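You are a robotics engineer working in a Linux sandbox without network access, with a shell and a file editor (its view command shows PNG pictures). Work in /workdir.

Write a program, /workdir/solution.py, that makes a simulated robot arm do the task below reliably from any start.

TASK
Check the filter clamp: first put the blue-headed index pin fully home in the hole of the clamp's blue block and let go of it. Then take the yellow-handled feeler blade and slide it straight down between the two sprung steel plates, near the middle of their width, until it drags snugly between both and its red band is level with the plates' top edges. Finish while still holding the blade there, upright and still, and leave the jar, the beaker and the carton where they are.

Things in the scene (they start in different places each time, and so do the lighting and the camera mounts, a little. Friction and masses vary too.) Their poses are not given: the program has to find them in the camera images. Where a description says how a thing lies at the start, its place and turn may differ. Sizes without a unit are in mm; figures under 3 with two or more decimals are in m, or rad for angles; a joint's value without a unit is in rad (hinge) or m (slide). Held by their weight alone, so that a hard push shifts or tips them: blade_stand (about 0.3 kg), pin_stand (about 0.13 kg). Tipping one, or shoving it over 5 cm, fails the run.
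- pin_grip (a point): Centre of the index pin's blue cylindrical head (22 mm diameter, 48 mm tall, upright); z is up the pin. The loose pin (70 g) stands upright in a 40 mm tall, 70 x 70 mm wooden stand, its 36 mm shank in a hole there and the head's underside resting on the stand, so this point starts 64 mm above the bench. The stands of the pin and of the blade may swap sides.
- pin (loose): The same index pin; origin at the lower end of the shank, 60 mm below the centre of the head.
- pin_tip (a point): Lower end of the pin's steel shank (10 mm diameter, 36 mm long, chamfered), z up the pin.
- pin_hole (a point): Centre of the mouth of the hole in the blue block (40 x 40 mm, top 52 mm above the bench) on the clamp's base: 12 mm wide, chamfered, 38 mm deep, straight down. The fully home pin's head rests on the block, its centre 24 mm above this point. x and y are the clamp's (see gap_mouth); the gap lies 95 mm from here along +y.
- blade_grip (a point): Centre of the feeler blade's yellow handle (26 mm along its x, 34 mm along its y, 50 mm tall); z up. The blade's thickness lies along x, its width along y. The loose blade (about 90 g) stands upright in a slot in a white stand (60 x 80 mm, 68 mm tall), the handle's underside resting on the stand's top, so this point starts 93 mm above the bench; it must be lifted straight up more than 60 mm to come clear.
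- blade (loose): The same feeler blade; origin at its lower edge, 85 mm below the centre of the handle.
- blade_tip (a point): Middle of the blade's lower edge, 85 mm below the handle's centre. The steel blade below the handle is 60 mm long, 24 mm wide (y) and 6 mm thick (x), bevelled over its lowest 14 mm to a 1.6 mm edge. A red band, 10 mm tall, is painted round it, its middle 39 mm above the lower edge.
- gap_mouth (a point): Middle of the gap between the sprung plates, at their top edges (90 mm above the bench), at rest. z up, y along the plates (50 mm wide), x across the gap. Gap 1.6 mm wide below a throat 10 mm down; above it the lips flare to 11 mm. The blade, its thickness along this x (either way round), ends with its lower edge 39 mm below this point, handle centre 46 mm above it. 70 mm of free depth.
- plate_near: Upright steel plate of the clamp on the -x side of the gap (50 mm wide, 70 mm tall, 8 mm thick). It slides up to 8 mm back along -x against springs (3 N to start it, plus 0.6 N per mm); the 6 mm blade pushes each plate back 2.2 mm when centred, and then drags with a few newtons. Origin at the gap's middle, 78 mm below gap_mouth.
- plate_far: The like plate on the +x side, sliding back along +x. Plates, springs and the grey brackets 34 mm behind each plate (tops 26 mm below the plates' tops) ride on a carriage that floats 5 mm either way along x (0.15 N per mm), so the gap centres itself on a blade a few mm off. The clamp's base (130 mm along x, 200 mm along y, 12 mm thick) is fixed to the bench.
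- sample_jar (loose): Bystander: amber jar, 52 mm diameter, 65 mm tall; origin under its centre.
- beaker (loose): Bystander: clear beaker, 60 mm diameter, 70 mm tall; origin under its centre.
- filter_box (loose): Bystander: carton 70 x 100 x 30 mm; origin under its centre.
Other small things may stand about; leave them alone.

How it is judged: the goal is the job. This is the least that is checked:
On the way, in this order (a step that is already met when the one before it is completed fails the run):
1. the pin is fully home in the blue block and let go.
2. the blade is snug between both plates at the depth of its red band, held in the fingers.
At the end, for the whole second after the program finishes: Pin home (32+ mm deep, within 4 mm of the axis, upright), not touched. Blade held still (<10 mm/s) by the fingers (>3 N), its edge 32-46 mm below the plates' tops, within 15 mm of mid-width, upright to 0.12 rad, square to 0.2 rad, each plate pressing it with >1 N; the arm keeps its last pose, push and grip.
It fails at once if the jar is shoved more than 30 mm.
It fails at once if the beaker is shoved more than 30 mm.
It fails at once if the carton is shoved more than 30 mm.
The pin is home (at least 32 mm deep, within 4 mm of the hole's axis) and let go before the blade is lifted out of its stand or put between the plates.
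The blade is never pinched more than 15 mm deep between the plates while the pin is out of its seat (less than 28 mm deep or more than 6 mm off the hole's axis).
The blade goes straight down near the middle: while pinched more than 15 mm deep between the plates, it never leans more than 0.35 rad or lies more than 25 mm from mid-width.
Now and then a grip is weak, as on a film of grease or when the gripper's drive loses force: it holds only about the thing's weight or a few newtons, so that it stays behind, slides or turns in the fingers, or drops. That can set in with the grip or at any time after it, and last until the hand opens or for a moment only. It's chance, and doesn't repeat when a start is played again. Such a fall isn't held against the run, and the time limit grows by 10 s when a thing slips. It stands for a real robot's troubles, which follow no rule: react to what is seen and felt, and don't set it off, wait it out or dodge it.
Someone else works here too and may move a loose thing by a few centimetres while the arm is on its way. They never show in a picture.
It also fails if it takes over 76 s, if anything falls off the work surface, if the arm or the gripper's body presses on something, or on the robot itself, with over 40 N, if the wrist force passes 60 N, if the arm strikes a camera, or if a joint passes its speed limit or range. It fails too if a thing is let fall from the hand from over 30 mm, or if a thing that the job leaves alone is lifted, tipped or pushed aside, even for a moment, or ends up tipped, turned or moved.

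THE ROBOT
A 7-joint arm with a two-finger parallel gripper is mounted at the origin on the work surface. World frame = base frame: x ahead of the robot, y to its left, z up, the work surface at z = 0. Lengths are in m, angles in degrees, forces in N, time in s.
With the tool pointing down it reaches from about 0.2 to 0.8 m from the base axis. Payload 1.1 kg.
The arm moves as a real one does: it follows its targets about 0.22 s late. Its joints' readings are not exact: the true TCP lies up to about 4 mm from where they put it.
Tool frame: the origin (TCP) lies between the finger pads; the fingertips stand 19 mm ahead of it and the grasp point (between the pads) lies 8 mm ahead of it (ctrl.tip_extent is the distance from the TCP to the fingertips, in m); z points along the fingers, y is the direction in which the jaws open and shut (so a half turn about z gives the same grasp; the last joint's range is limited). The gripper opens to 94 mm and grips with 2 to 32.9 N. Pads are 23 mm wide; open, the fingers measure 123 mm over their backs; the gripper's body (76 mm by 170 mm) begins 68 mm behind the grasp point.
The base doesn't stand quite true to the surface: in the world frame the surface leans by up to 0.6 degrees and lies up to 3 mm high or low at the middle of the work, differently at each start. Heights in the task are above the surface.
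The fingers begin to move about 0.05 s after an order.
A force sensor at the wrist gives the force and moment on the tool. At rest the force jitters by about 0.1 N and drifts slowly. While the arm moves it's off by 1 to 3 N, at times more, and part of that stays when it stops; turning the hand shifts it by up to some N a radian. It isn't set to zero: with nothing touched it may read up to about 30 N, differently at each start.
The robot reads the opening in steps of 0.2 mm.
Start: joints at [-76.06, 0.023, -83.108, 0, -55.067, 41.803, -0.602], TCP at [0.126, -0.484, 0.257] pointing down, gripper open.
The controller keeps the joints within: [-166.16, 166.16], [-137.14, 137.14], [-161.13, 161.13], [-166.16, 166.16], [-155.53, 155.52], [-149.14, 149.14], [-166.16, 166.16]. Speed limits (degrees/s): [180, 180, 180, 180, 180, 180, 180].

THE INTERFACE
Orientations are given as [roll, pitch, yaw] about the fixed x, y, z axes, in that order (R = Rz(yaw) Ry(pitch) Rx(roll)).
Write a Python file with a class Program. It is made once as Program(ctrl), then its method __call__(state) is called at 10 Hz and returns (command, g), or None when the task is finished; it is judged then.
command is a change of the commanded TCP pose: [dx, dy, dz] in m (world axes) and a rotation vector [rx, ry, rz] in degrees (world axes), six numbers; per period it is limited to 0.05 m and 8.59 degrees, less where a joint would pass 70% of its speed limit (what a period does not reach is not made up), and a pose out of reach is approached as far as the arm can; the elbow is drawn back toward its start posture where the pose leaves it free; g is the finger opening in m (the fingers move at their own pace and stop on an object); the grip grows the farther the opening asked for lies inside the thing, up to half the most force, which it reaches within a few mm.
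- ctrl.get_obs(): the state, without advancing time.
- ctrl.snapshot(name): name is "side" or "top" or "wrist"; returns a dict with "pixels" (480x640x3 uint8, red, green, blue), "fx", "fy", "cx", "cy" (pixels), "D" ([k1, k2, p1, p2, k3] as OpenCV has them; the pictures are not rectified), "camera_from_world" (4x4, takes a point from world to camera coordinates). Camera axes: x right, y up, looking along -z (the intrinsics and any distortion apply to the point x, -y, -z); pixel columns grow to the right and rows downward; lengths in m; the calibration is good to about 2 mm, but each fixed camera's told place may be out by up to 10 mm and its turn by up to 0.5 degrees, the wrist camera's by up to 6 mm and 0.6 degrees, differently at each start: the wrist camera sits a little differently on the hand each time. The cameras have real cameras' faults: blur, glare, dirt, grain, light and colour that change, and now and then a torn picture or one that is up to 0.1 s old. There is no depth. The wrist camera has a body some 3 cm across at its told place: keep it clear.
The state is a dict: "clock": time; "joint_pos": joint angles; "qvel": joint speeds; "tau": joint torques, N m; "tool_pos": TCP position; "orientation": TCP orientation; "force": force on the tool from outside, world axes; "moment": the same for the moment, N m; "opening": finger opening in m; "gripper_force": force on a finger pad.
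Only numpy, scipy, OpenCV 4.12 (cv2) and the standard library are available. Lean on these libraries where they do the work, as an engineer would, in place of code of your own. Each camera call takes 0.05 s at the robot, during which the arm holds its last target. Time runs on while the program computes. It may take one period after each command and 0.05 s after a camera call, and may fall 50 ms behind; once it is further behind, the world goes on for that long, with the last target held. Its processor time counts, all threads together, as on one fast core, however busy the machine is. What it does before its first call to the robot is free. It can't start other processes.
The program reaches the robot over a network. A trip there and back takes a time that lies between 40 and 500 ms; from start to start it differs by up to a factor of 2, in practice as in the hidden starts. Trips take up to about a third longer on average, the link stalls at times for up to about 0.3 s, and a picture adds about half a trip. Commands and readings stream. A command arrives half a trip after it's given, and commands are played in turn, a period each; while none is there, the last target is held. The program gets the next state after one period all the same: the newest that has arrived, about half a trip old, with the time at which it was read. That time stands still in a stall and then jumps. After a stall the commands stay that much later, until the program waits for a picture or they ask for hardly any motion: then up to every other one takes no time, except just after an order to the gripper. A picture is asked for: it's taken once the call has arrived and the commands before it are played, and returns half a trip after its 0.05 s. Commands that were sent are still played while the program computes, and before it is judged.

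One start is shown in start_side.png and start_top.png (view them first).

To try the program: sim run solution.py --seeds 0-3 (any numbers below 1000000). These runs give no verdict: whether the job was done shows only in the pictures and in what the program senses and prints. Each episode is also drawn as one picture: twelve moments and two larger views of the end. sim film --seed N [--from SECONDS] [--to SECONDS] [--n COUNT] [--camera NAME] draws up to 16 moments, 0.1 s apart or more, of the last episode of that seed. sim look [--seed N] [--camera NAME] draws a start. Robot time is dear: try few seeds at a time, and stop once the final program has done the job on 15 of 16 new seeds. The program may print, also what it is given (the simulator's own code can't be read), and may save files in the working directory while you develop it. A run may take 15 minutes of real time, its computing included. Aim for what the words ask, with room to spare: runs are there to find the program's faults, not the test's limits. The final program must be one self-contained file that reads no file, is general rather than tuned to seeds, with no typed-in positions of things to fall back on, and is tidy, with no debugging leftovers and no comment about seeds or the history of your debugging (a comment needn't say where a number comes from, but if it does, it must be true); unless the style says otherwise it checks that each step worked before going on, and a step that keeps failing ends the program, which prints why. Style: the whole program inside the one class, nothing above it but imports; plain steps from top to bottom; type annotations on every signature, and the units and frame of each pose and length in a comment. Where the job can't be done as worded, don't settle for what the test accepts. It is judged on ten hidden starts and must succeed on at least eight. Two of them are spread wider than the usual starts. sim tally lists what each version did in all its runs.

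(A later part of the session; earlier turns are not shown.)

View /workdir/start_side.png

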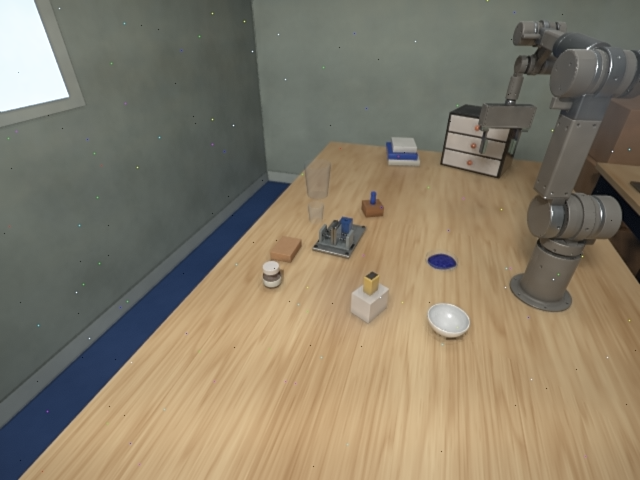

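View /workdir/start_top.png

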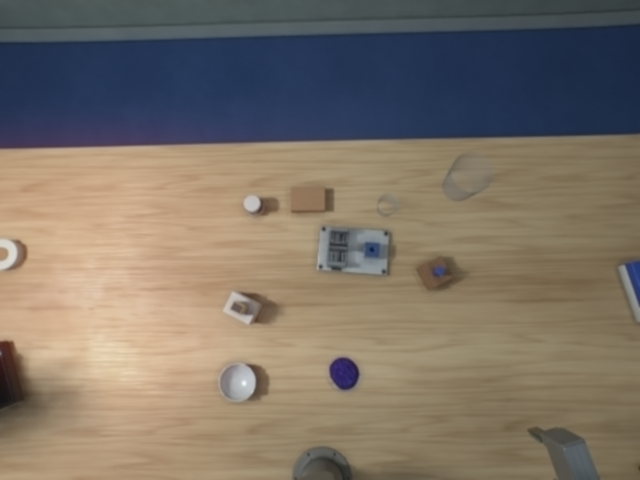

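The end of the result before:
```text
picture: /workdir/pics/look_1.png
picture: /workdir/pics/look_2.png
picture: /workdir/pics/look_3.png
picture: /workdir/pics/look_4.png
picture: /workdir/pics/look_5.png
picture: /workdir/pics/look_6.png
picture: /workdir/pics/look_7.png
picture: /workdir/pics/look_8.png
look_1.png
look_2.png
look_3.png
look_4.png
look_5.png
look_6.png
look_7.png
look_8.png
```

```bash
cd /workdir; cat > mont.py <<'E'
import sys,cv2,numpy as np
out=sys.argv[1]; cols=int(sys.argv[2]); ims=[cv2.imread(f) for f in sys.argv[3:]]
h,w=ims[0].shape[:2]
ims=[cv2.resize(i,(w,h)) for i in ims]
while len(ims)%cols: ims.append(np.zeros_like(ims[0]))
cv2.imwrite(out,np.vstack([np.hstack(ims[i:i+cols]) for i in range(0,len(ims),cols)]))
E
python3 mont.py m.png 3 pics/look_?.png
```

View /workdir/m.png

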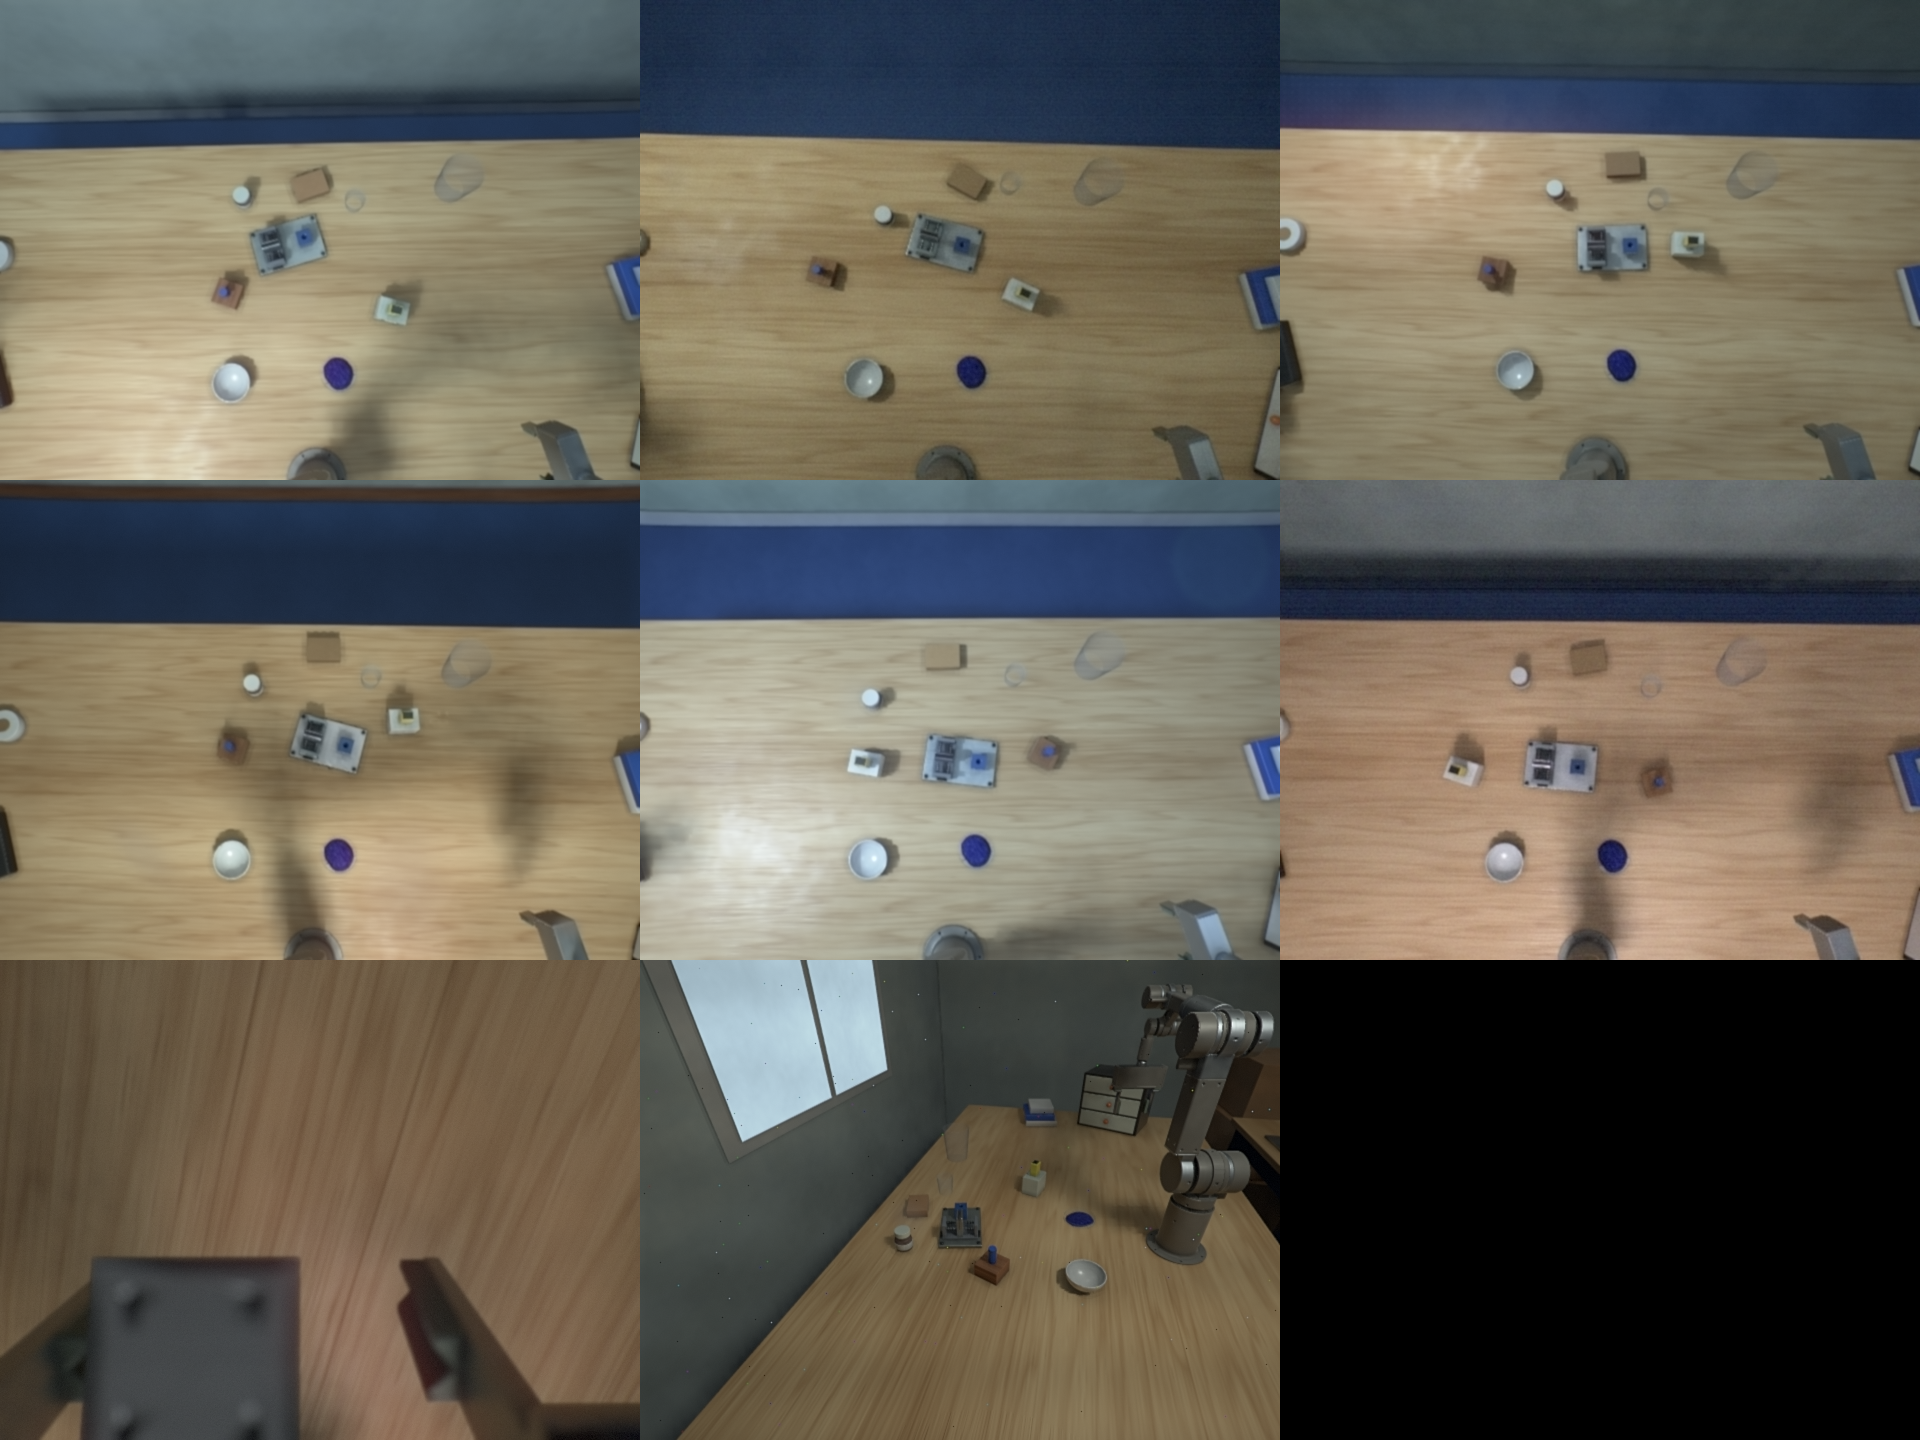

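```bash
cd /workdir; mkdir -p d; cat > probe.py <<'E'
import numpy as np, cv2, pickle, time
from scipy.spatial.transform import Rotation as R
np.set_printoptions(precision=4,suppress=True,linewidth=160)
class Program:
    def __init__(s,ctrl):
        s.c=ctrl; s.g=s.run(); s.log=[]; s.tag=str(int(time.time())%100000)
        print([a for a in dir(ctrl) if not a.startswith('_')], ctrl.tip_extent)
    def __call__(s,st):
        s.st=st
        return next(s.g,None)
    def snap(s,n):
        a=s.c.snapshot(n); o=s.c.get_obs()
        s.log.append((n,a,o)); cv2.imwrite(f'd/p_{len(s.log):02d}.png',a['pixels'][...,::-1])
        print(n,s.st['clock'],o['clock'],{k:v for k,v in a.items() if k not in('pixels','camera_from_world')})
        W=np.linalg.inv(a['camera_from_world'])
        if n=='wrist':
            T=np.eye(4);T[:3,:3]=R.from_euler('xyz',o['orientation'],degrees=True).as_matrix();T[:3,3]=o['tool_pos']
            print(np.linalg.inv(T)@W)
        else: print(W)
        pickle.dump(s.log,open('d/probe.pkl','wb'))
    def go(s,p,yaw,n,g=0.094):
        Rt=R.from_euler('xyz',[180,0,yaw],degrees=True)
        dp=(np.array(p)-s.p)/n; dr=(Rt*s.R.inv()).as_rotvec(degrees=True)/n
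        for i in range(n+12):
            k=1 if i<n else 0
            yield (np.r_[dp,dr]*k,g)
            st=s.st
            print('%.2f'%st['clock'],np.array(st['tool_pos']),np.array(st['orientation']),np.array(st['force']),np.round(st['joint_pos']),st['opening'])
        s.p=np.array(p);s.R=Rt
    def run(s):
        print(s.st)
        s.p=np.array(s.st['tool_pos']); s.R=R.from_euler('xyz',s.st['orientation'],degrees=True)
        for n in('top','side','wrist'): s.snap(n)
        y=s.st['orientation'][2]
        yield from s.go([0.4,-0.25,0.3],y+45,15)
        s.snap('wrist')
        yield from s.go([0.5,0,0.3],y+76,15)
        s.snap('wrist');s.snap('top');s.snap('side')
        yield from s.go([0.5,0,0.2],y+76,8,0.022)
        s.snap('wrist')
        yield from s.go([0.45,0.25,0.2],y+76,12,0.0)
        s.snap('wrist')
E
sim run probe.py --seeds 1
```

```text
seed 1: ran (14.22 s)
  peaks (forces smoothed over 0.04 s; joint_speed as a share of its limit): {'wrist_N': 1.02, 'joint_speed': 0.17}
  printed:
    ['PlanningError', 'get_obs', 'snapshot', 'tip_extent'] 0.019
    {'clock': 0.0, 'joint_pos': array([-76.0605,   0.0564, -83.1667,   0.0048, -55.0797,  41.8033,  -0.6017]), 'qvel': array([-0.1197, -0.0103,  0.1414,  0.1204,  0.009 , -0.0004,  0.042 ]), 'tau': array([  0.1097, -15.7698,  15.8255,  -0.388 ,   1.3764,   0.0069,   0.0225]), 'tool_pos': array([ 0.1255, -0.4836,  0.2567]), 'orientation': array([179.9941,  -0.106 , 104.5418]), 'force': array([ 0.696 , -4.4324, -2.0111]), 'moment': array([-0.0538, -0.0076, -0.0123]), 'gripper_force': 0.0, 'opening': 0.094068}
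    top 0.0 0.2333 {'fx': 426.58666666666664, 'fy': 426.58666666666664, 'cx': 319.5, 'cy': 239.5, 'D': array([-0.05,  0.06,  0.  ,  0.  ,  0.  ])}
    [[-0.0198  0.9838 -0.178   0.4211]
     [-0.9998 -0.0206 -0.0028 -0.0115]
     [-0.0064  0.1779  0.984   1.2268]
     [ 0.      0.      0.      1.    ]]
    side 0.0 0.575 {'fx': 352.16666666666663, 'fy': 352.16666666666663, 'cx': 328.5466666666667, 'cy': 232.38666666666666, 'D': array([0., 0., 0., 0., 0.])}
    [[-0.9635  0.1345 -0.2316  0.3641]
     [-0.2676 -0.5125  0.8159  0.9265]
     [-0.009   0.8481  0.5298  0.6908]
     [ 0.      0.      0.      1.    ]]
    wrist 0.0 0.9 {'fx': 432.4, 'fy': 432.2, 'cx': 320.5, 'cy': 239.9, 'D': array([-0.028 ,  0.0185,  0.    ,  0.    ,  0.    ])}
    [[-0.0006 -0.9605 -0.2784 -0.0747]
     [-1.      0.0001  0.0017 -0.014 ]
     [-0.0016  0.2784 -0.9605 -0.1327]
     [ 0.      0.      0.      1.    ]]
    1.03 [ 0.1255 -0.4836  0.2567] [179.9937  -0.1058 104.5418] [ 0.6873 -4.4569 -1.9885] [-76.   0. -83.   0. -55.  42.  -1.] 0.094068
    1.12 [ 0.1255 -0.4836  0.2567] [179.9939  -0.1064 104.5414] [ 0.7338 -4.4211 -2.002 ] [-76.   0. -83.   0. -55.  42.  -1.] 0.094068
    1.23 [ 0.1255 -0.4836  0.2567] [179.994   -0.1066 104.5423] [ 0.6395 -4.4886 -2.0491] [-76.   0. -83.   0. -55.  42.  -1.] 0.094068
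    1.32 [ 0.1296 -0.4813  0.2576] [179.999   -0.0368 105.1748] [-0.0189 -5.2779 -1.2842] [-76.  -0. -83.   0. -55.  42.  -1.] 0.094068
    1.43 [ 0.1433 -0.4696  0.2601] [179.9955  -0.0563 107.3895] [ 2.3697 -3.8189 -2.7552] [-74.  -1. -84.   0. -56.  42.  -1.] 0.094068
    1.53 [ 0.1611 -0.455   0.2635] [179.9959   0.0117 110.2437] [ 0.2707 -3.7732 -1.7512] [-71.  -3. -85.   0. -56.  41.  -1.] 0.094068
    1.62 [ 0.1758 -0.4428  0.266 ] [179.9965   0.0428 112.6119] [-0.0648 -2.5817 -3.3235] [-69.  -4. -86.   0. -57.  41.  -2.] 0.094068
    1.72 [ 0.1938 -0.4277  0.2689] [179.997    0.0607 115.5392] [ 0.4293 -4.3626 -2.4075] [-66.  -5. -86.   0. -57.  41.  -2.] 0.094068
    1.83 [ 0.2152 -0.4099  0.2723] [179.9981   0.0842 119.0043] [ 1.5255 -3.1396 -0.1336] [-63.  -6. -87.   0. -58.  41.  -2.] 0.094068
    1.91 [ 0.2289 -0.3985  0.2744] [179.9994   0.1342 121.2342] [ 2.0863 -2.8111 -1.0966] [-61.  -7. -87.   0. -58.  41.  -2.] 0.094068
    1.98 [ 0.2424 -0.3876  0.2765] [-179.9972    0.2111  123.4056] [ 0.9408 -3.4095 -1.6965] [-59.  -7. -87.   0. -58.  41.  -2.] 0.094068
    2.13 [ 0.2694 -0.3652  0.2803] [-179.9946    0.2851  127.8014] [ 0.3944 -1.7333 -2.2037] [-54.  -8. -87.   0. -59.  41.  -2.] 0.094068
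    2.23 [ 0.2855 -0.3503  0.2813] [179.9987   0.0967 130.5578] [ 3.763  -2.3051 -2.3218] [-51.  -8. -87.   0. -59.  42.  -2.] 0.094068
    2.33 [ 0.3041 -0.3323  0.282 ] [179.9882  -0.1816 133.8426] [ 1.8848 -2.9234 -1.8837] [-48.  -8. -87.   0. -59.  42.  -2.] 0.094068
    2.43 [ 0.322  -0.3165  0.2865] [179.9954   0.0135 136.8739] [ 1.3354 -4.0788 -2.1434] [-45.  -8. -87.   0. -59.  42.  -2.] 0.094068
    2.52 [ 0.3383 -0.3019  0.2908] [-180.        0.1432  139.6331] [ 1.4718 -1.4607 -0.6355] [-42.  -8. -86.   0. -59.  43.  -2.] 0.094068
    2.62 [ 0.3542 -0.2871  0.2936] [179.9957   0.0157 142.3569] [ 2.792  -2.0288 -0.2525] [-40.  -7. -85.   0. -59.  43.  -2.] 0.094068
    2.73 [ 0.3734 -0.2704  0.2965] [179.9912  -0.0412 145.4822] [ 2.9732 -3.145  -1.0543] [-37.  -6. -84.   0. -59.  44.  -2.] 0.094068
    2.83 [ 0.3872 -0.2584  0.2985] [179.9912  -0.0258 147.744 ] [ 2.8446 -1.7061 -1.6393] [-34.  -5. -83.   0. -58.  44.  -2.] 0.094068
    2.92 [ 0.3934 -0.2536  0.2996] [179.9941   0.0119 148.706 ] [ 2.0295 -1.8172 -1.7066] [-33.  -5. -83.   0. -58.  44.  -2.] 0.094068
    3.03 [ 0.397  -0.2514  0.3003] [179.9967   0.0583 149.1995] [ 2.5465 -1.8671 -1.9624] [-33.  -5. -82.   0. -58.  44.  -2.] 0.094068
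    3.12 [ 0.3983 -0.2508  0.3005] [179.9976   0.07   149.3585] [ 2.415  -1.9432 -1.9227] [-33.  -5. -82.   0. -58.  44.  -2.] 0.094068
    3.23 [ 0.3992 -0.2506  0.3006] [179.9981   0.079  149.4566] [ 2.3715 -1.7709 -2.2059] [-33.  -5. -82.   0. -58.  44.  -2.] 0.094068
    3.33 [ 0.3996 -0.2505  0.3007] [179.9986   0.0864 149.4948] [ 2.1034 -1.8498 -2.1417] [-33.  -5. -82.   0. -58.  44.  -2.] 0.094068
    3.42 [ 0.3998 -0.2504  0.3007] [179.9985   0.0917 149.5139] [ 2.272  -1.7071 -1.9553] [-33.  -5. -82.   0. -58.  44.  -2.] 0.094068
    3.52 [ 0.3999 -0.2504  0.3008] [179.9991   0.0958 149.5259] [ 2.0149 -1.8129 -1.9956] [-33.  -5. -82.   0. -58.  44.  -2.] 0.094068
    3.62 [ 0.4    -0.2504  0.3008] [179.9989   0.1    149.5342] [ 2.2165 -1.8205 -2.0294] [-33.  -5. -82.   0. -58.  44.  -2.] 0.094068
    wrist 3.625 3.975 {'fx': 432.4, 'fy': 432.2, 'cx': 320.5, 'cy': 239.9, 'D': array([-0.028 ,  0.0185,  0.    ,  0.    ,  0.    ])}
    [[-0.0006 -0.9604 -0.2785 -0.0747]
     [-1.      0.0001  0.0016 -0.014 ]
     [-0.0015  0.2785 -0.9604 -0.1327]
     [ 0.      0.      0.      1.    ]]
    4.08 [ 0.4001 -0.2504  0.3008] [179.9993   0.1042 149.5424] [ 2.1622 -1.8043 -1.9568] [-33.  -5. -82.   0. -58.  44.  -2.] 0.094068
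    4.16 [ 0.4001 -0.2504  0.3008] [179.9988   0.1052 149.5423] [ 2.1137 -1.7951 -2.0214] [-33.  -5. -82.   0. -58.  44.  -2.] 0.094068
    4.28 [ 0.4005 -0.2498  0.3008] [-179.9976    0.1057  149.6296] [ 2.1647 -2.2796 -2.0954] [-33.  -5. -82.   0. -58.  44.  -2.] 0.094068
    4.37 [ 0.4037 -0.2445  0.3008] [-179.9981    0.1047  150.3752] [ 2.6351 -2.6567 -0.5937] [-32.  -5. -82.   0. -58.  44.  -2.] 0.094068
    4.47 [ 0.4102 -0.2334  0.3012] [-179.9973    0.1541  151.9366] [ 2.7419 -2.0268 -1.9186] [-30.  -5. -82.   0. -58.  44.  -2.] 0.094068
    4.58 [ 0.4177 -0.2171  0.3019] [-179.9946    0.2843  154.0083] [ 2.8871 -2.2174 -1.0719] [-28.  -5. -82.   0. -58.  44.  -2.] 0.094068
    4.67 [ 0.4218 -0.2045  0.3016] [-179.9965    0.2259  155.4864] [ 2.514  -2.7139 -2.524 ] [-27.  -5. -83.   0. -58.  44.  -2.] 0.094068
    4.77 [ 0.4269 -0.1911  0.3016] [-179.9973    0.2232  157.1222] [ 2.5896 -2.     -1.971 ] [-25.  -5. -83.   0. -58.  44.  -2.] 0.094068
    4.87 [ 0.4332 -0.1755  0.3017] [-179.9973    0.2348  159.0556] [ 2.5044 -0.9136 -2.0267] [-23.  -5. -83.   0. -58.  44.  -2.] 0.094068
    4.98 [ 0.4405 -0.1563  0.3017] [-179.9982    0.2354  161.4075] [ 1.5212 -1.9875 -0.916 ] [-20.  -5. -83.   0. -58.  44.  -2.] 0.094068
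    5.08 [ 0.4461 -0.1394  0.3017] [-179.9991    0.2361  163.4578] [ 1.5658 -0.3955 -2.0325] [-18.  -5. -83.   0. -58.  44.  -1.] 0.094068
    5.13 [ 0.4487 -0.1309  0.3017] [-179.9992    0.2359  164.4875] [ 2.8135 -0.8873 -1.7032] [-17.  -5. -83.   0. -58.  44.  -1.] 0.094068
    5.27 [ 0.4555 -0.1082  0.3007] [179.997    0.0983 167.2412] [ 2.5437 -0.691  -3.0734] [-14.  -5. -83.   0. -58.  44.  -1.] 0.094068
    5.37 [ 0.4618 -0.0915  0.3005] [179.9958   0.0454 169.3084] [ 1.8398 -1.0871 -2.3829] [-12.  -5. -82.   0. -58.  44.  -1.] 0.094068
    5.47 [ 0.469  -0.0736  0.3006] [179.9962   0.0558 171.5493] [ 2.0713 -0.5972 -1.9538] [-10.  -4. -82.   0. -58.  44.  -1.] 0.094068
    5.56 [ 0.4746 -0.0598  0.3006] [179.9961   0.0548 173.2737] [ 3.6413 -0.5305 -1.4284] [ -8.  -3. -81.   0. -58.  45.  -1.] 0.094068
    5.67 [ 0.4817 -0.0418  0.3006] [179.996    0.0523 175.5004] [ 2.3543 -0.7746 -2.308 ] [ -6.  -3. -80.   0. -57.  45.  -1.] 0.094068
    5.77 [ 0.4884 -0.0252  0.3007] [179.9949   0.0515 177.5105] [ 2.0219  0.6511 -2.304 ] [ -4.  -2. -80.   0. -57.  45.  -1.] 0.094068
    5.88 [ 0.4943 -0.0107  0.3006] [179.9931   0.056  179.2289] [ 2.0216  0.5177 -1.9647] [ -2.  -1. -79.   0. -57.  45.  -1.] 0.094068
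    5.97 [ 0.4973 -0.0042  0.3006] [ 179.9948    0.0694 -179.9722] [ 1.315   0.2072 -2.1667] [ -1.  -0. -78.   0. -56.  46.  -1.] 0.094068
    6.08 [ 0.4987 -0.0017  0.3007] [ 179.9959    0.083  -179.6553] [ 2.1481 -0.0983 -1.6121] [ -1.  -0. -78.   0. -56.  46.  -1.] 0.094068
    6.18 [ 0.4994 -0.0009  0.3009] [ 179.9966    0.0992 -179.542 ] [ 1.8854  0.1536 -1.937 ] [ -1.  -0. -78.   0. -56.  46.  -1.] 0.094068
    6.27 [ 0.4997 -0.0007  0.3009] [ 179.9973    0.1045 -179.5112] [ 1.7399  0.1981 -1.9304] [ -1.  -0. -78.   0. -56.  46.  -1.] 0.094068
    6.38 [ 0.4999 -0.0006  0.3009] [ 179.9972    0.1061 -179.4907] [ 1.6631  0.206  -2.1124] [ -1.  -0. -78.   0. -56.  46.  -1.] 0.094068
    6.48 [ 0.5    -0.0005  0.3008] [ 179.997     0.1048 -179.4797] [ 1.8307  0.1551 -2.0792] [ -1.  -0. -78.   0. -56.  46.  -1.] 0.094068
    6.58 [ 0.5    -0.0004  0.3008] [ 179.9972    0.1047 -179.472 ] [ 1.7504  0.1049 -1.9748] [ -1.  -0. -78.   0. -56.  46.  -1.] 0.094068
    6.67 [ 0.5    -0.0004  0.3008] [ 179.997     0.1044 -179.4663] [ 1.826   0.0844 -2.0773] [ -1.  -0. -78.   0. -56.  46.  -1.] 0.094068
    wrist 6.675 7.0 {'fx': 432.4, 'fy': 432.2, 'cx': 320.5, 'cy': 239.9, 'D': array([-0.028 ,  0.0185,  0.    ,  0.    ,  0.    ])}
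    [[-0.0005 -0.9604 -0.2785 -0.0747]
     [-1.      0.0001  0.0016 -0.014 ]
     [-0.0015  0.2785 -0.9604 -0.1327]
     [ 0.      0.      0.      1.    ]]
    top 6.675 7.35 {'fx': 426.58666666666664, 'fy': 426.58666666666664, 'cx': 319.5, 'cy': 239.5, 'D': array([-0.05,  0.06,  0.  ,  0.  ,  0.  ])}
    [[-0.0198  0.9838 -0.178   0.4211]
     [-0.9998 -0.0206 -0.0028 -0.0115]
     [-0.0064  0.1779  0.984   1.2268]
     [ 0.      0.      0.      1.    ]]
    side 6.675 7.675 {'fx': 352.16666666666663, 'fy': 352.16666666666663, 'cx': 328.5466666666667, 'cy': 232.38666666666666, 'D': array([0., 0., 0., 0., 0.])}
    [[-0.9635  0.1345 -0.2316  0.3641]
     [-0.2676 -0.5125  0.8159  0.9265]
     [-0.009   0.8481  0.5298  0.6908]
     [ 0.      0.      0.      1.    ]]
    7.76 [ 0.5001 -0.0003  0.3008] [ 179.9972    0.1065 -179.4567] [ 1.8244  0.0821 -2.0933] [ -1.  -0. -78.   0. -56.  46.  -1.] 0.094068
    7.89 [ 0.5001 -0.0003  0.3008] [ 179.9973    0.106  -179.4569] [ 1.8494  0.1087 -1.9984] [ -1.  -0. -78.   0. -56.  46.  -1.] 0.094068
    7.99 [ 0.5001 -0.0003  0.3008] [ 179.9973    0.1076 -179.4569] [ 1.568   0.2428 -1.8512] [ -1.  -0. -78.   0. -56.  46.  -1.] 0.08562600000000001
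    8.07 [ 0.5021 -0.0004  0.2997] [-179.9946    0.4753 -179.4573] [ 1.4149  0.5707 -0.8533] [ -1.  -0. -78.   0. -56.  45.  -1.] 0.070149
    8.18 [ 0.502  -0.0004  0.2895] [-179.9966    0.4075 -179.4573] [ 1.934   0.218  -2.2043] [ -1.  -0. -79.   0. -56.  44.  -1.] 0.048441000000000005
    8.28 [ 0.501  -0.0004  0.2783] [ 179.9992    0.2103 -179.4572] [ 1.2491  0.6821 -1.3787] [ -1.  -0. -81.   0. -56.  44.  -1.] 0.028743
    8.39 [ 0.5007 -0.0004  0.2658] [ 179.9984    0.1702 -179.4574] [ 1.9714 -0.0275 -1.4169] [ -1.  -0. -82.   0. -55.  42.  -1.] 0.022713
    8.49 [ 0.5005 -0.0004  0.254 ] [ 179.999     0.1942 -179.4581] [ 2.3286  0.5664 -2.3749] [ -1.  -0. -84.   0. -55.  41.  -1.] 0.02211
    8.57 [ 0.5004 -0.0003  0.2436] [ 179.9981    0.1742 -179.4574] [ 2.4934  0.5392 -2.2131] [ -1.   0. -85.   0. -55.  40.  -1.] 0.02211
    8.69 [ 0.5003 -0.0003  0.2287] [ 179.9972    0.1253 -179.4578] [ 1.8217  0.0485 -2.6015] [ -1.   0. -86.   0. -54.  39.  -1.] 0.021909
    8.79 [ 0.5002 -0.0003  0.2161] [ 179.9965    0.0921 -179.4578] [ 2.5352  0.0179 -2.4671] [ -1.   1. -88.   0. -54.  38.  -1.] 0.021909
    8.88 [ 0.4996 -0.0003  0.2075] [ 179.994    -0.0208 -179.458 ] [ 1.7254 -0.2628 -2.4996] [ -1.   1. -88.   0. -53.  37.  -1.] 0.021909
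    8.99 [ 0.4998 -0.0003  0.2032] [ 179.9951    0.0225 -179.4579] [ 1.8726  0.132  -2.2283] [ -1.   1. -89.   0. -53.  37.  -1.] 0.021909
    9.07 [ 0.5001 -0.0003  0.2022] [ 179.9966    0.0918 -179.4582] [ 1.9355  0.272  -1.9722] [ -1.   1. -89.   0. -53.  37.  -1.] 0.021909
    9.14 [ 0.5002 -0.0003  0.2018] [ 179.9974    0.1325 -179.4583] [ 1.9885  0.274  -1.7609] [ -1.   1. -89.   0. -53.  37.  -1.] 0.021909
    9.24 [ 0.5003 -0.0003  0.2015] [ 179.9979    0.1476 -179.458 ] [ 1.9562  0.27   -1.7934] [ -1.   1. -89.   0. -53.  37.  -1.] 0.021909
    9.38 [ 0.5002 -0.0003  0.2012] [ 179.9979    0.142  -179.4581] [ 1.7445  0.1606 -1.8484] [ -1.   1. -89.   0. -53.  37.  -1.] 0.021909
    9.48 [ 0.5002 -0.0003  0.2011] [ 179.9975    0.1378 -179.4582] [ 1.9522  0.3266 -1.7888] [ -1.   1. -89.   0. -53.  37.  -1.] 0.021909
    9.59 [ 0.5001 -0.0003  0.2011] [ 179.9973    0.1337 -179.4581] [ 1.9761  0.2328 -1.7975] [ -1.   1. -89.   0. -53.  37.  -1.] 0.021909
    9.69 [ 0.5001 -0.0003  0.201 ] [ 179.9976    0.1319 -179.4577] [ 2.07    0.2715 -1.8076] [ -1.   1. -89.   0. -53.  37.  -1.] 0.021909
    wrist 9.6917 10.0167 {'fx': 432.4, 'fy': 432.2, 'cx': 320.5, 'cy': 239.9, 'D': array([-0.028 ,  0.0185,  0.    ,  0.    ,  0.    ])}
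    [[-0.0006 -0.9605 -0.2785 -0.0747]
     [-1.      0.0001  0.0016 -0.014 ]
     [-0.0015  0.2785 -0.9604 -0.1327]
     [ 0.      0.      0.      1.    ]]
    10.14 [ 0.5001 -0.0003  0.2007] [ 179.9971    0.098  -179.4581] [ 2.1796  0.0502 -1.6799] [ -1.   1. -89.   0. -53.  37.  -1.] 0.021909
    10.23 [ 0.5001 -0.0003  0.2004] [ 179.9957    0.0625 -179.4576] [ 1.9747  0.1589 -1.6653] [ -1.   1. -89.   0. -53.  37.  -1.] 0.021909
    10.34 [ 0.5    -0.0003  0.2003] [ 179.9981    0.0563 -179.4558] [ 2.1376 -0.1888 -1.8434] [ -1.   1. -89.   0. -53.  37.  -1.] 0.020502
    10.43 [0.4996 0.0028 0.1997] [ 179.9987   -0.0069 -179.476 ] [ 1.8331 -0.7916 -1.5003] [ -0.   1. -89.   0. -53.  37.  -1.] 0.007839
    10.53 [0.4978 0.0146 0.1972] [ 179.9987   -0.1792 -179.5585] [ 2.1518 -1.3819 -2.3089] [  1.   1. -90.   0. -53.  37.   1.] 0.001005
    10.63 [0.4951 0.0334 0.1968] [-179.9995   -0.1047 -179.5047] [ 2.4885 -0.4413 -2.9951] [  3.   0. -90.   0. -53.  37.   3.] 0.000402
    10.74 [0.4912 0.0547 0.1971] [-179.9994   -0.0642 -179.4706] [ 1.8668  0.3604 -2.4024] [  6.   0. -90.   0. -53.  36.   5.] 0.000402
    10.85 [0.4868 0.0768 0.1972] [-179.9973   -0.0587 -179.4534] [ 0.9928  1.1837 -1.0248] [  8.  -0. -90.   0. -53.  36.   8.] 0.000402
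    10.92 [0.4841 0.0906 0.1972] [-179.9957   -0.0589 -179.448 ] [ 2.5661  0.6092 -1.0351] [ 10.  -0. -91.   0. -53.  36.   9.] 0.000402
    11.03 [0.4789 0.1148 0.1972] [-179.9929   -0.0583 -179.4425] [ 1.2331 -0.6461 -0.9563] [ 13.  -0. -91.   0. -53.  36.  12.] 0.000402
    11.15 [0.4726 0.1387 0.1972] [-179.9898   -0.0585 -179.4389] [ 2.4986  0.1396 -2.4253] [ 16.  -0. -91.   0. -53.  36.  15.] 0.000402
    11.24 [0.467  0.1572 0.1967] [-179.97     -0.1146 -179.4355] [ 1.9941  1.1807 -1.2779] [ 18.  -0. -90.   0. -53.  36.  17.] 0.000402
    11.33 [0.4621 0.1758 0.1964] [-179.9175   -0.2474 -179.4334] [ 1.68    1.4937 -1.9218] [ 20.   0. -90.   0. -53.  37.  20.] 0.000402
    11.44 [0.4577 0.1982 0.1964] [-179.9146   -0.2235 -179.4304] [ 1.7246 -0.904  -2.568 ] [ 23.   1. -89.   0. -53.  37.  22.] 0.000402
    11.52 [0.4546 0.2138 0.1965] [-179.9071   -0.2226 -179.4271] [ 2.2321 -0.8262 -2.3446] [ 25.   2. -89.   0. -53.  37.  24.] 0.000402
    11.65 [0.4499 0.2362 0.1965] [-179.8951   -0.2317 -179.2852] [ 1.5166  0.0301 -2.0105] [ 27.   3. -88.   0. -52.  37.  26.] 0.000402
    11.75 [0.4489 0.2442 0.1978] [-179.929    -0.1501 -179.2892] [ 1.9014  0.3642 -1.7855] [ 28.   3. -87.   0. -52.  37.  27.] 0.000402
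    11.84 [0.4494 0.2469 0.1991] [-179.9144    0.0001 -179.3512] [ 1.8435 -0.0079 -1.4397] [ 28.   3. -87.  -0. -52.  38.  28.] 0.000402
    11.90 [0.4496 0.2479 0.1997] [-179.9318    0.049  -179.3919] [ 1.8714  0.4077 -1.5735] [ 28.   3. -87.  -0. -52.  38.  28.] 0.000402
    12.05 [0.4499 0.2488 0.2004] [-179.9578    0.0983 -179.4553] [ 2.0759  0.0111 -1.9987] [ 28.   3. -87.  -0. -52.  38.  28.] 0.000402
    12.15 [0.4501 0.2491 0.2006] [-179.9635    0.1088 -179.4683] [ 1.9437  0.1097 -2.1028] [ 28.   3. -87.  -0. -52.  38.  28.] 0.000402
    12.22 [0.4501 0.2492 0.2007] [-179.9655    0.1135 -179.4708] [ 1.9703  0.0597 -1.8176] [ 28.   3. -87.  -0. -52.  38.  28.] 0.000402
    12.35 [0.4502 0.2493 0.2008] [-179.9676    0.1169 -179.4676] [ 2.0611 -0.0279 -1.9678] [ 28.   3. -87.  -0. -52.  38.  28.] 0.000402
    12.43 [0.4502 0.2493 0.2008] [-179.968     0.1173 -179.4651] [ 1.9262  0.0251 -1.8991] [ 28.   3. -87.  -0. -52.  38.  28.] 0.000402
    wrist 12.425 12.8333 {'fx': 432.4, 'fy': 432.2, 'cx': 320.5, 'cy': 239.9, 'D': array([-0.028 ,  0.0185,  0.    ,  0.    ,  0.    ])}
    [[-0.0006 -0.9604 -0.2785 -0.0747]
     [-1.      0.0001  0.0017 -0.014 ]
     [-0.0016  0.2785 -0.9604 -0.1327]
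     [ 0.      0.      0.      1.    ]]
seed 1 drawn, picture: /workdir/pics/film_1_1.png
1 run
```

```bash
cd /workdir; python3 mont.py m.png 3 d/p_0[3-9].png
```

View /workdir/m.png

View /workdir/pics/film_1_1.png

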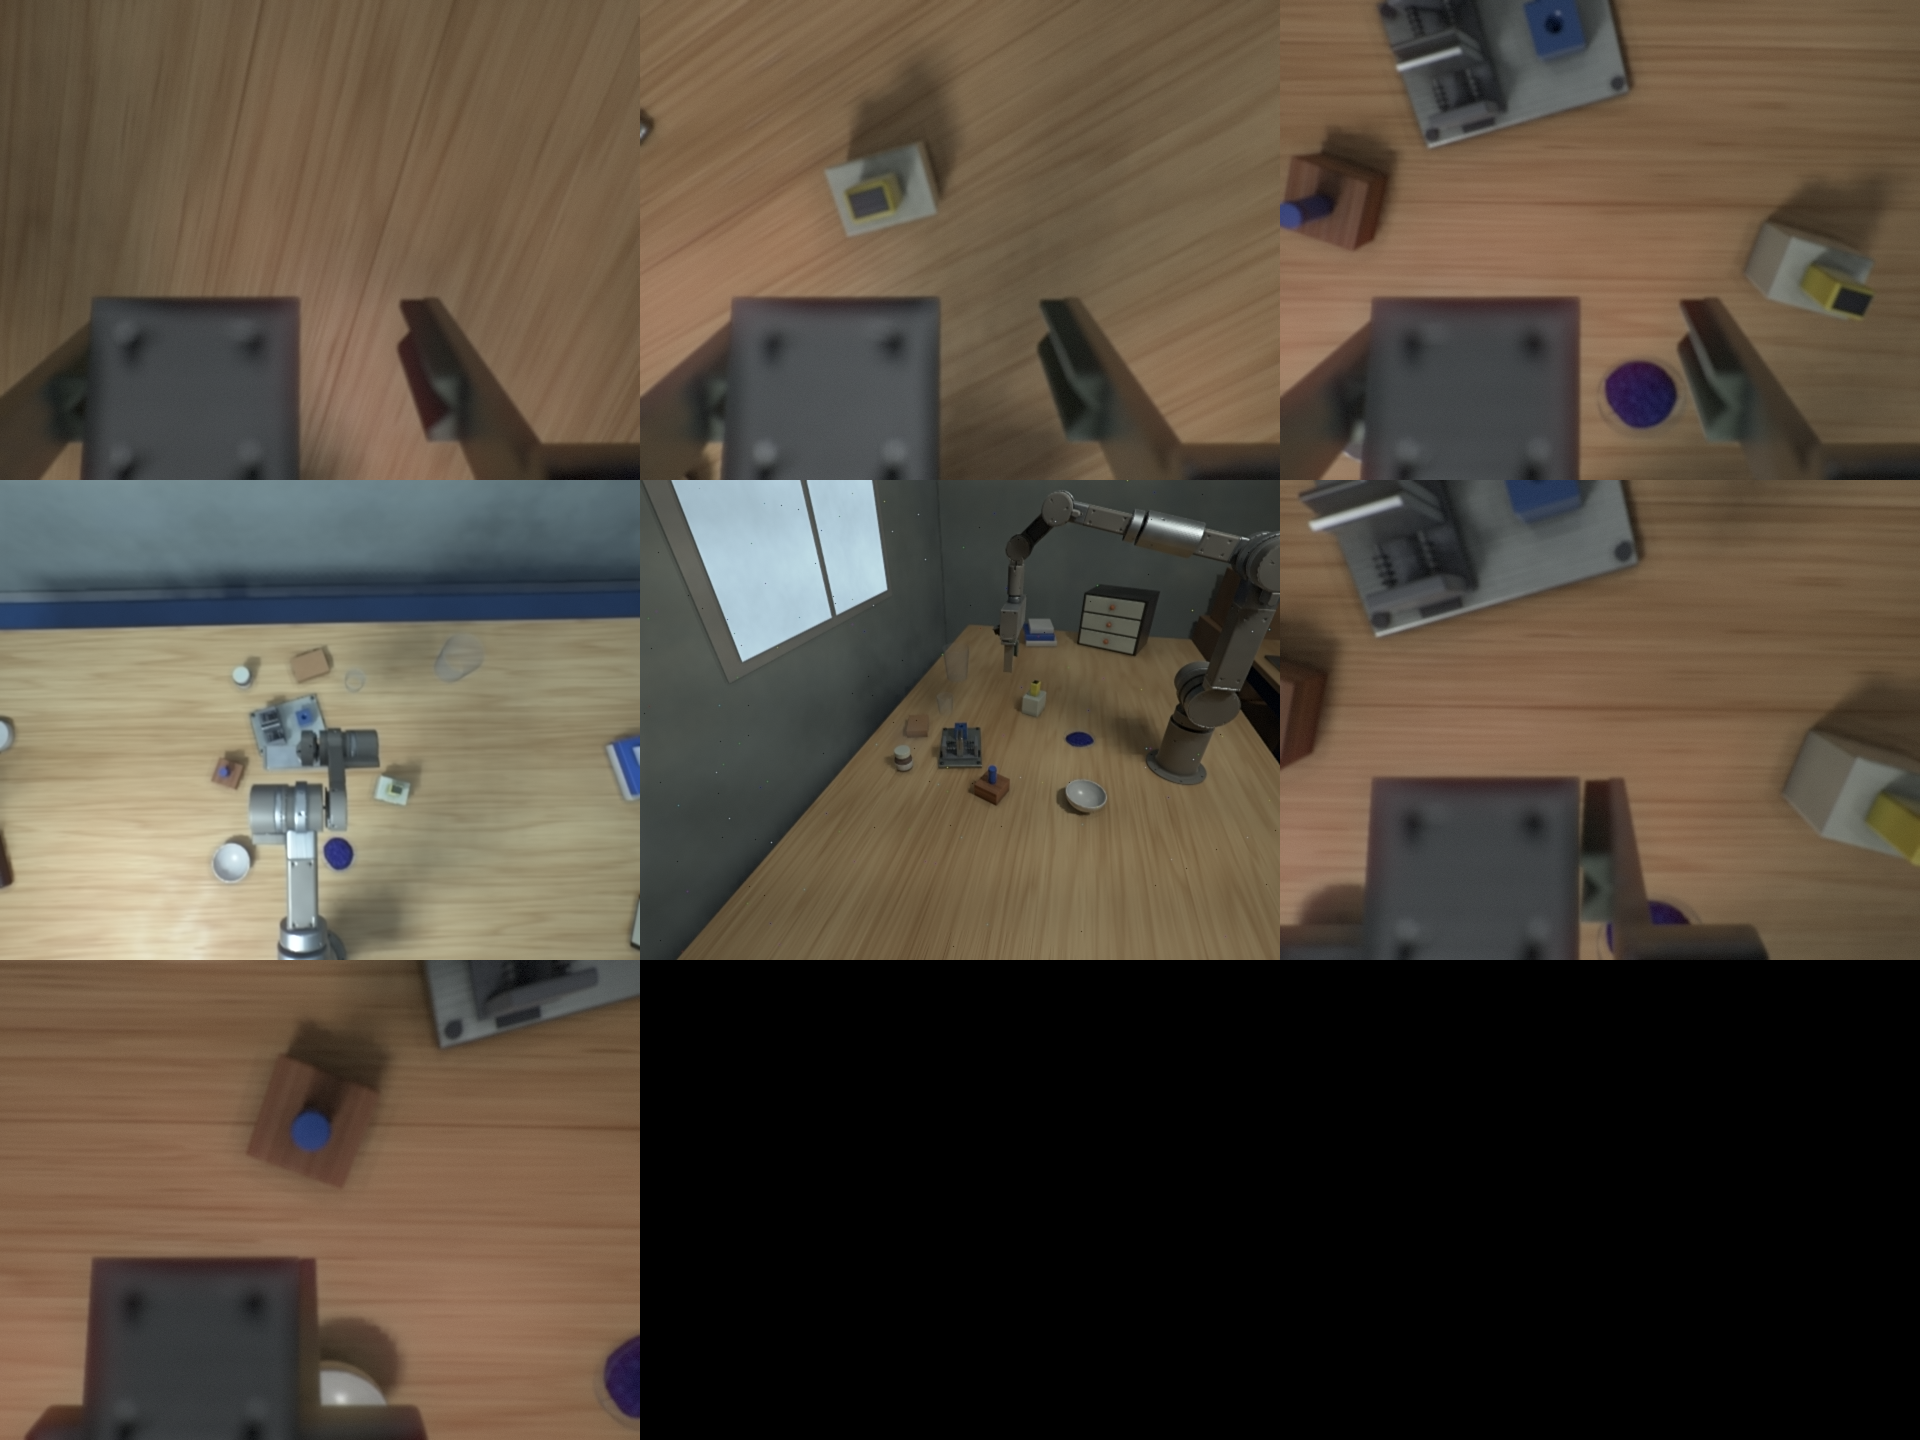

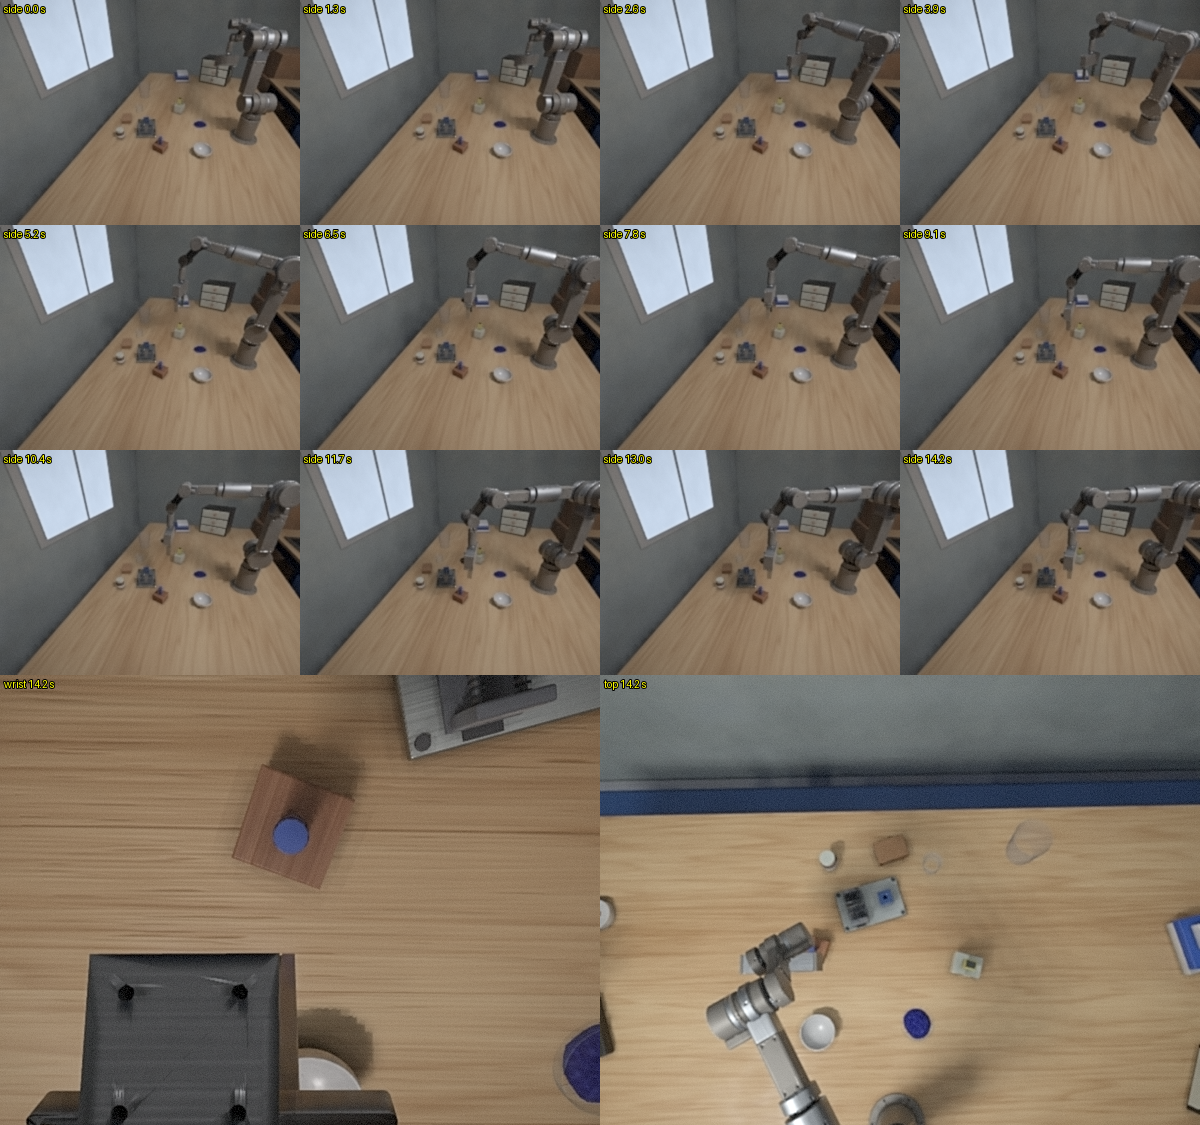

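```bash
cd /workdir; mkdir -p top; time for s in $(seq 10 45); do f=$(sim look --seed $s --camera top | sed 's/picture: //'); mv $f top/$s.png; done; python3 - <<'E'
import cv2,numpy as np
ims=[cv2.resize(cv2.imread(f'top/{s}.png')[140:370,150:490],None,fx=1,fy=1) for s in range(10,46)]
cv2.imwrite('m.png',np.vstack([np.hstack(ims[i:i+6]) for i in range(0,36,6)]))
E
```

View /workdir/m.png

```text

real	2m47.879s
user	0m1.540s
sys	0m0.452s
```

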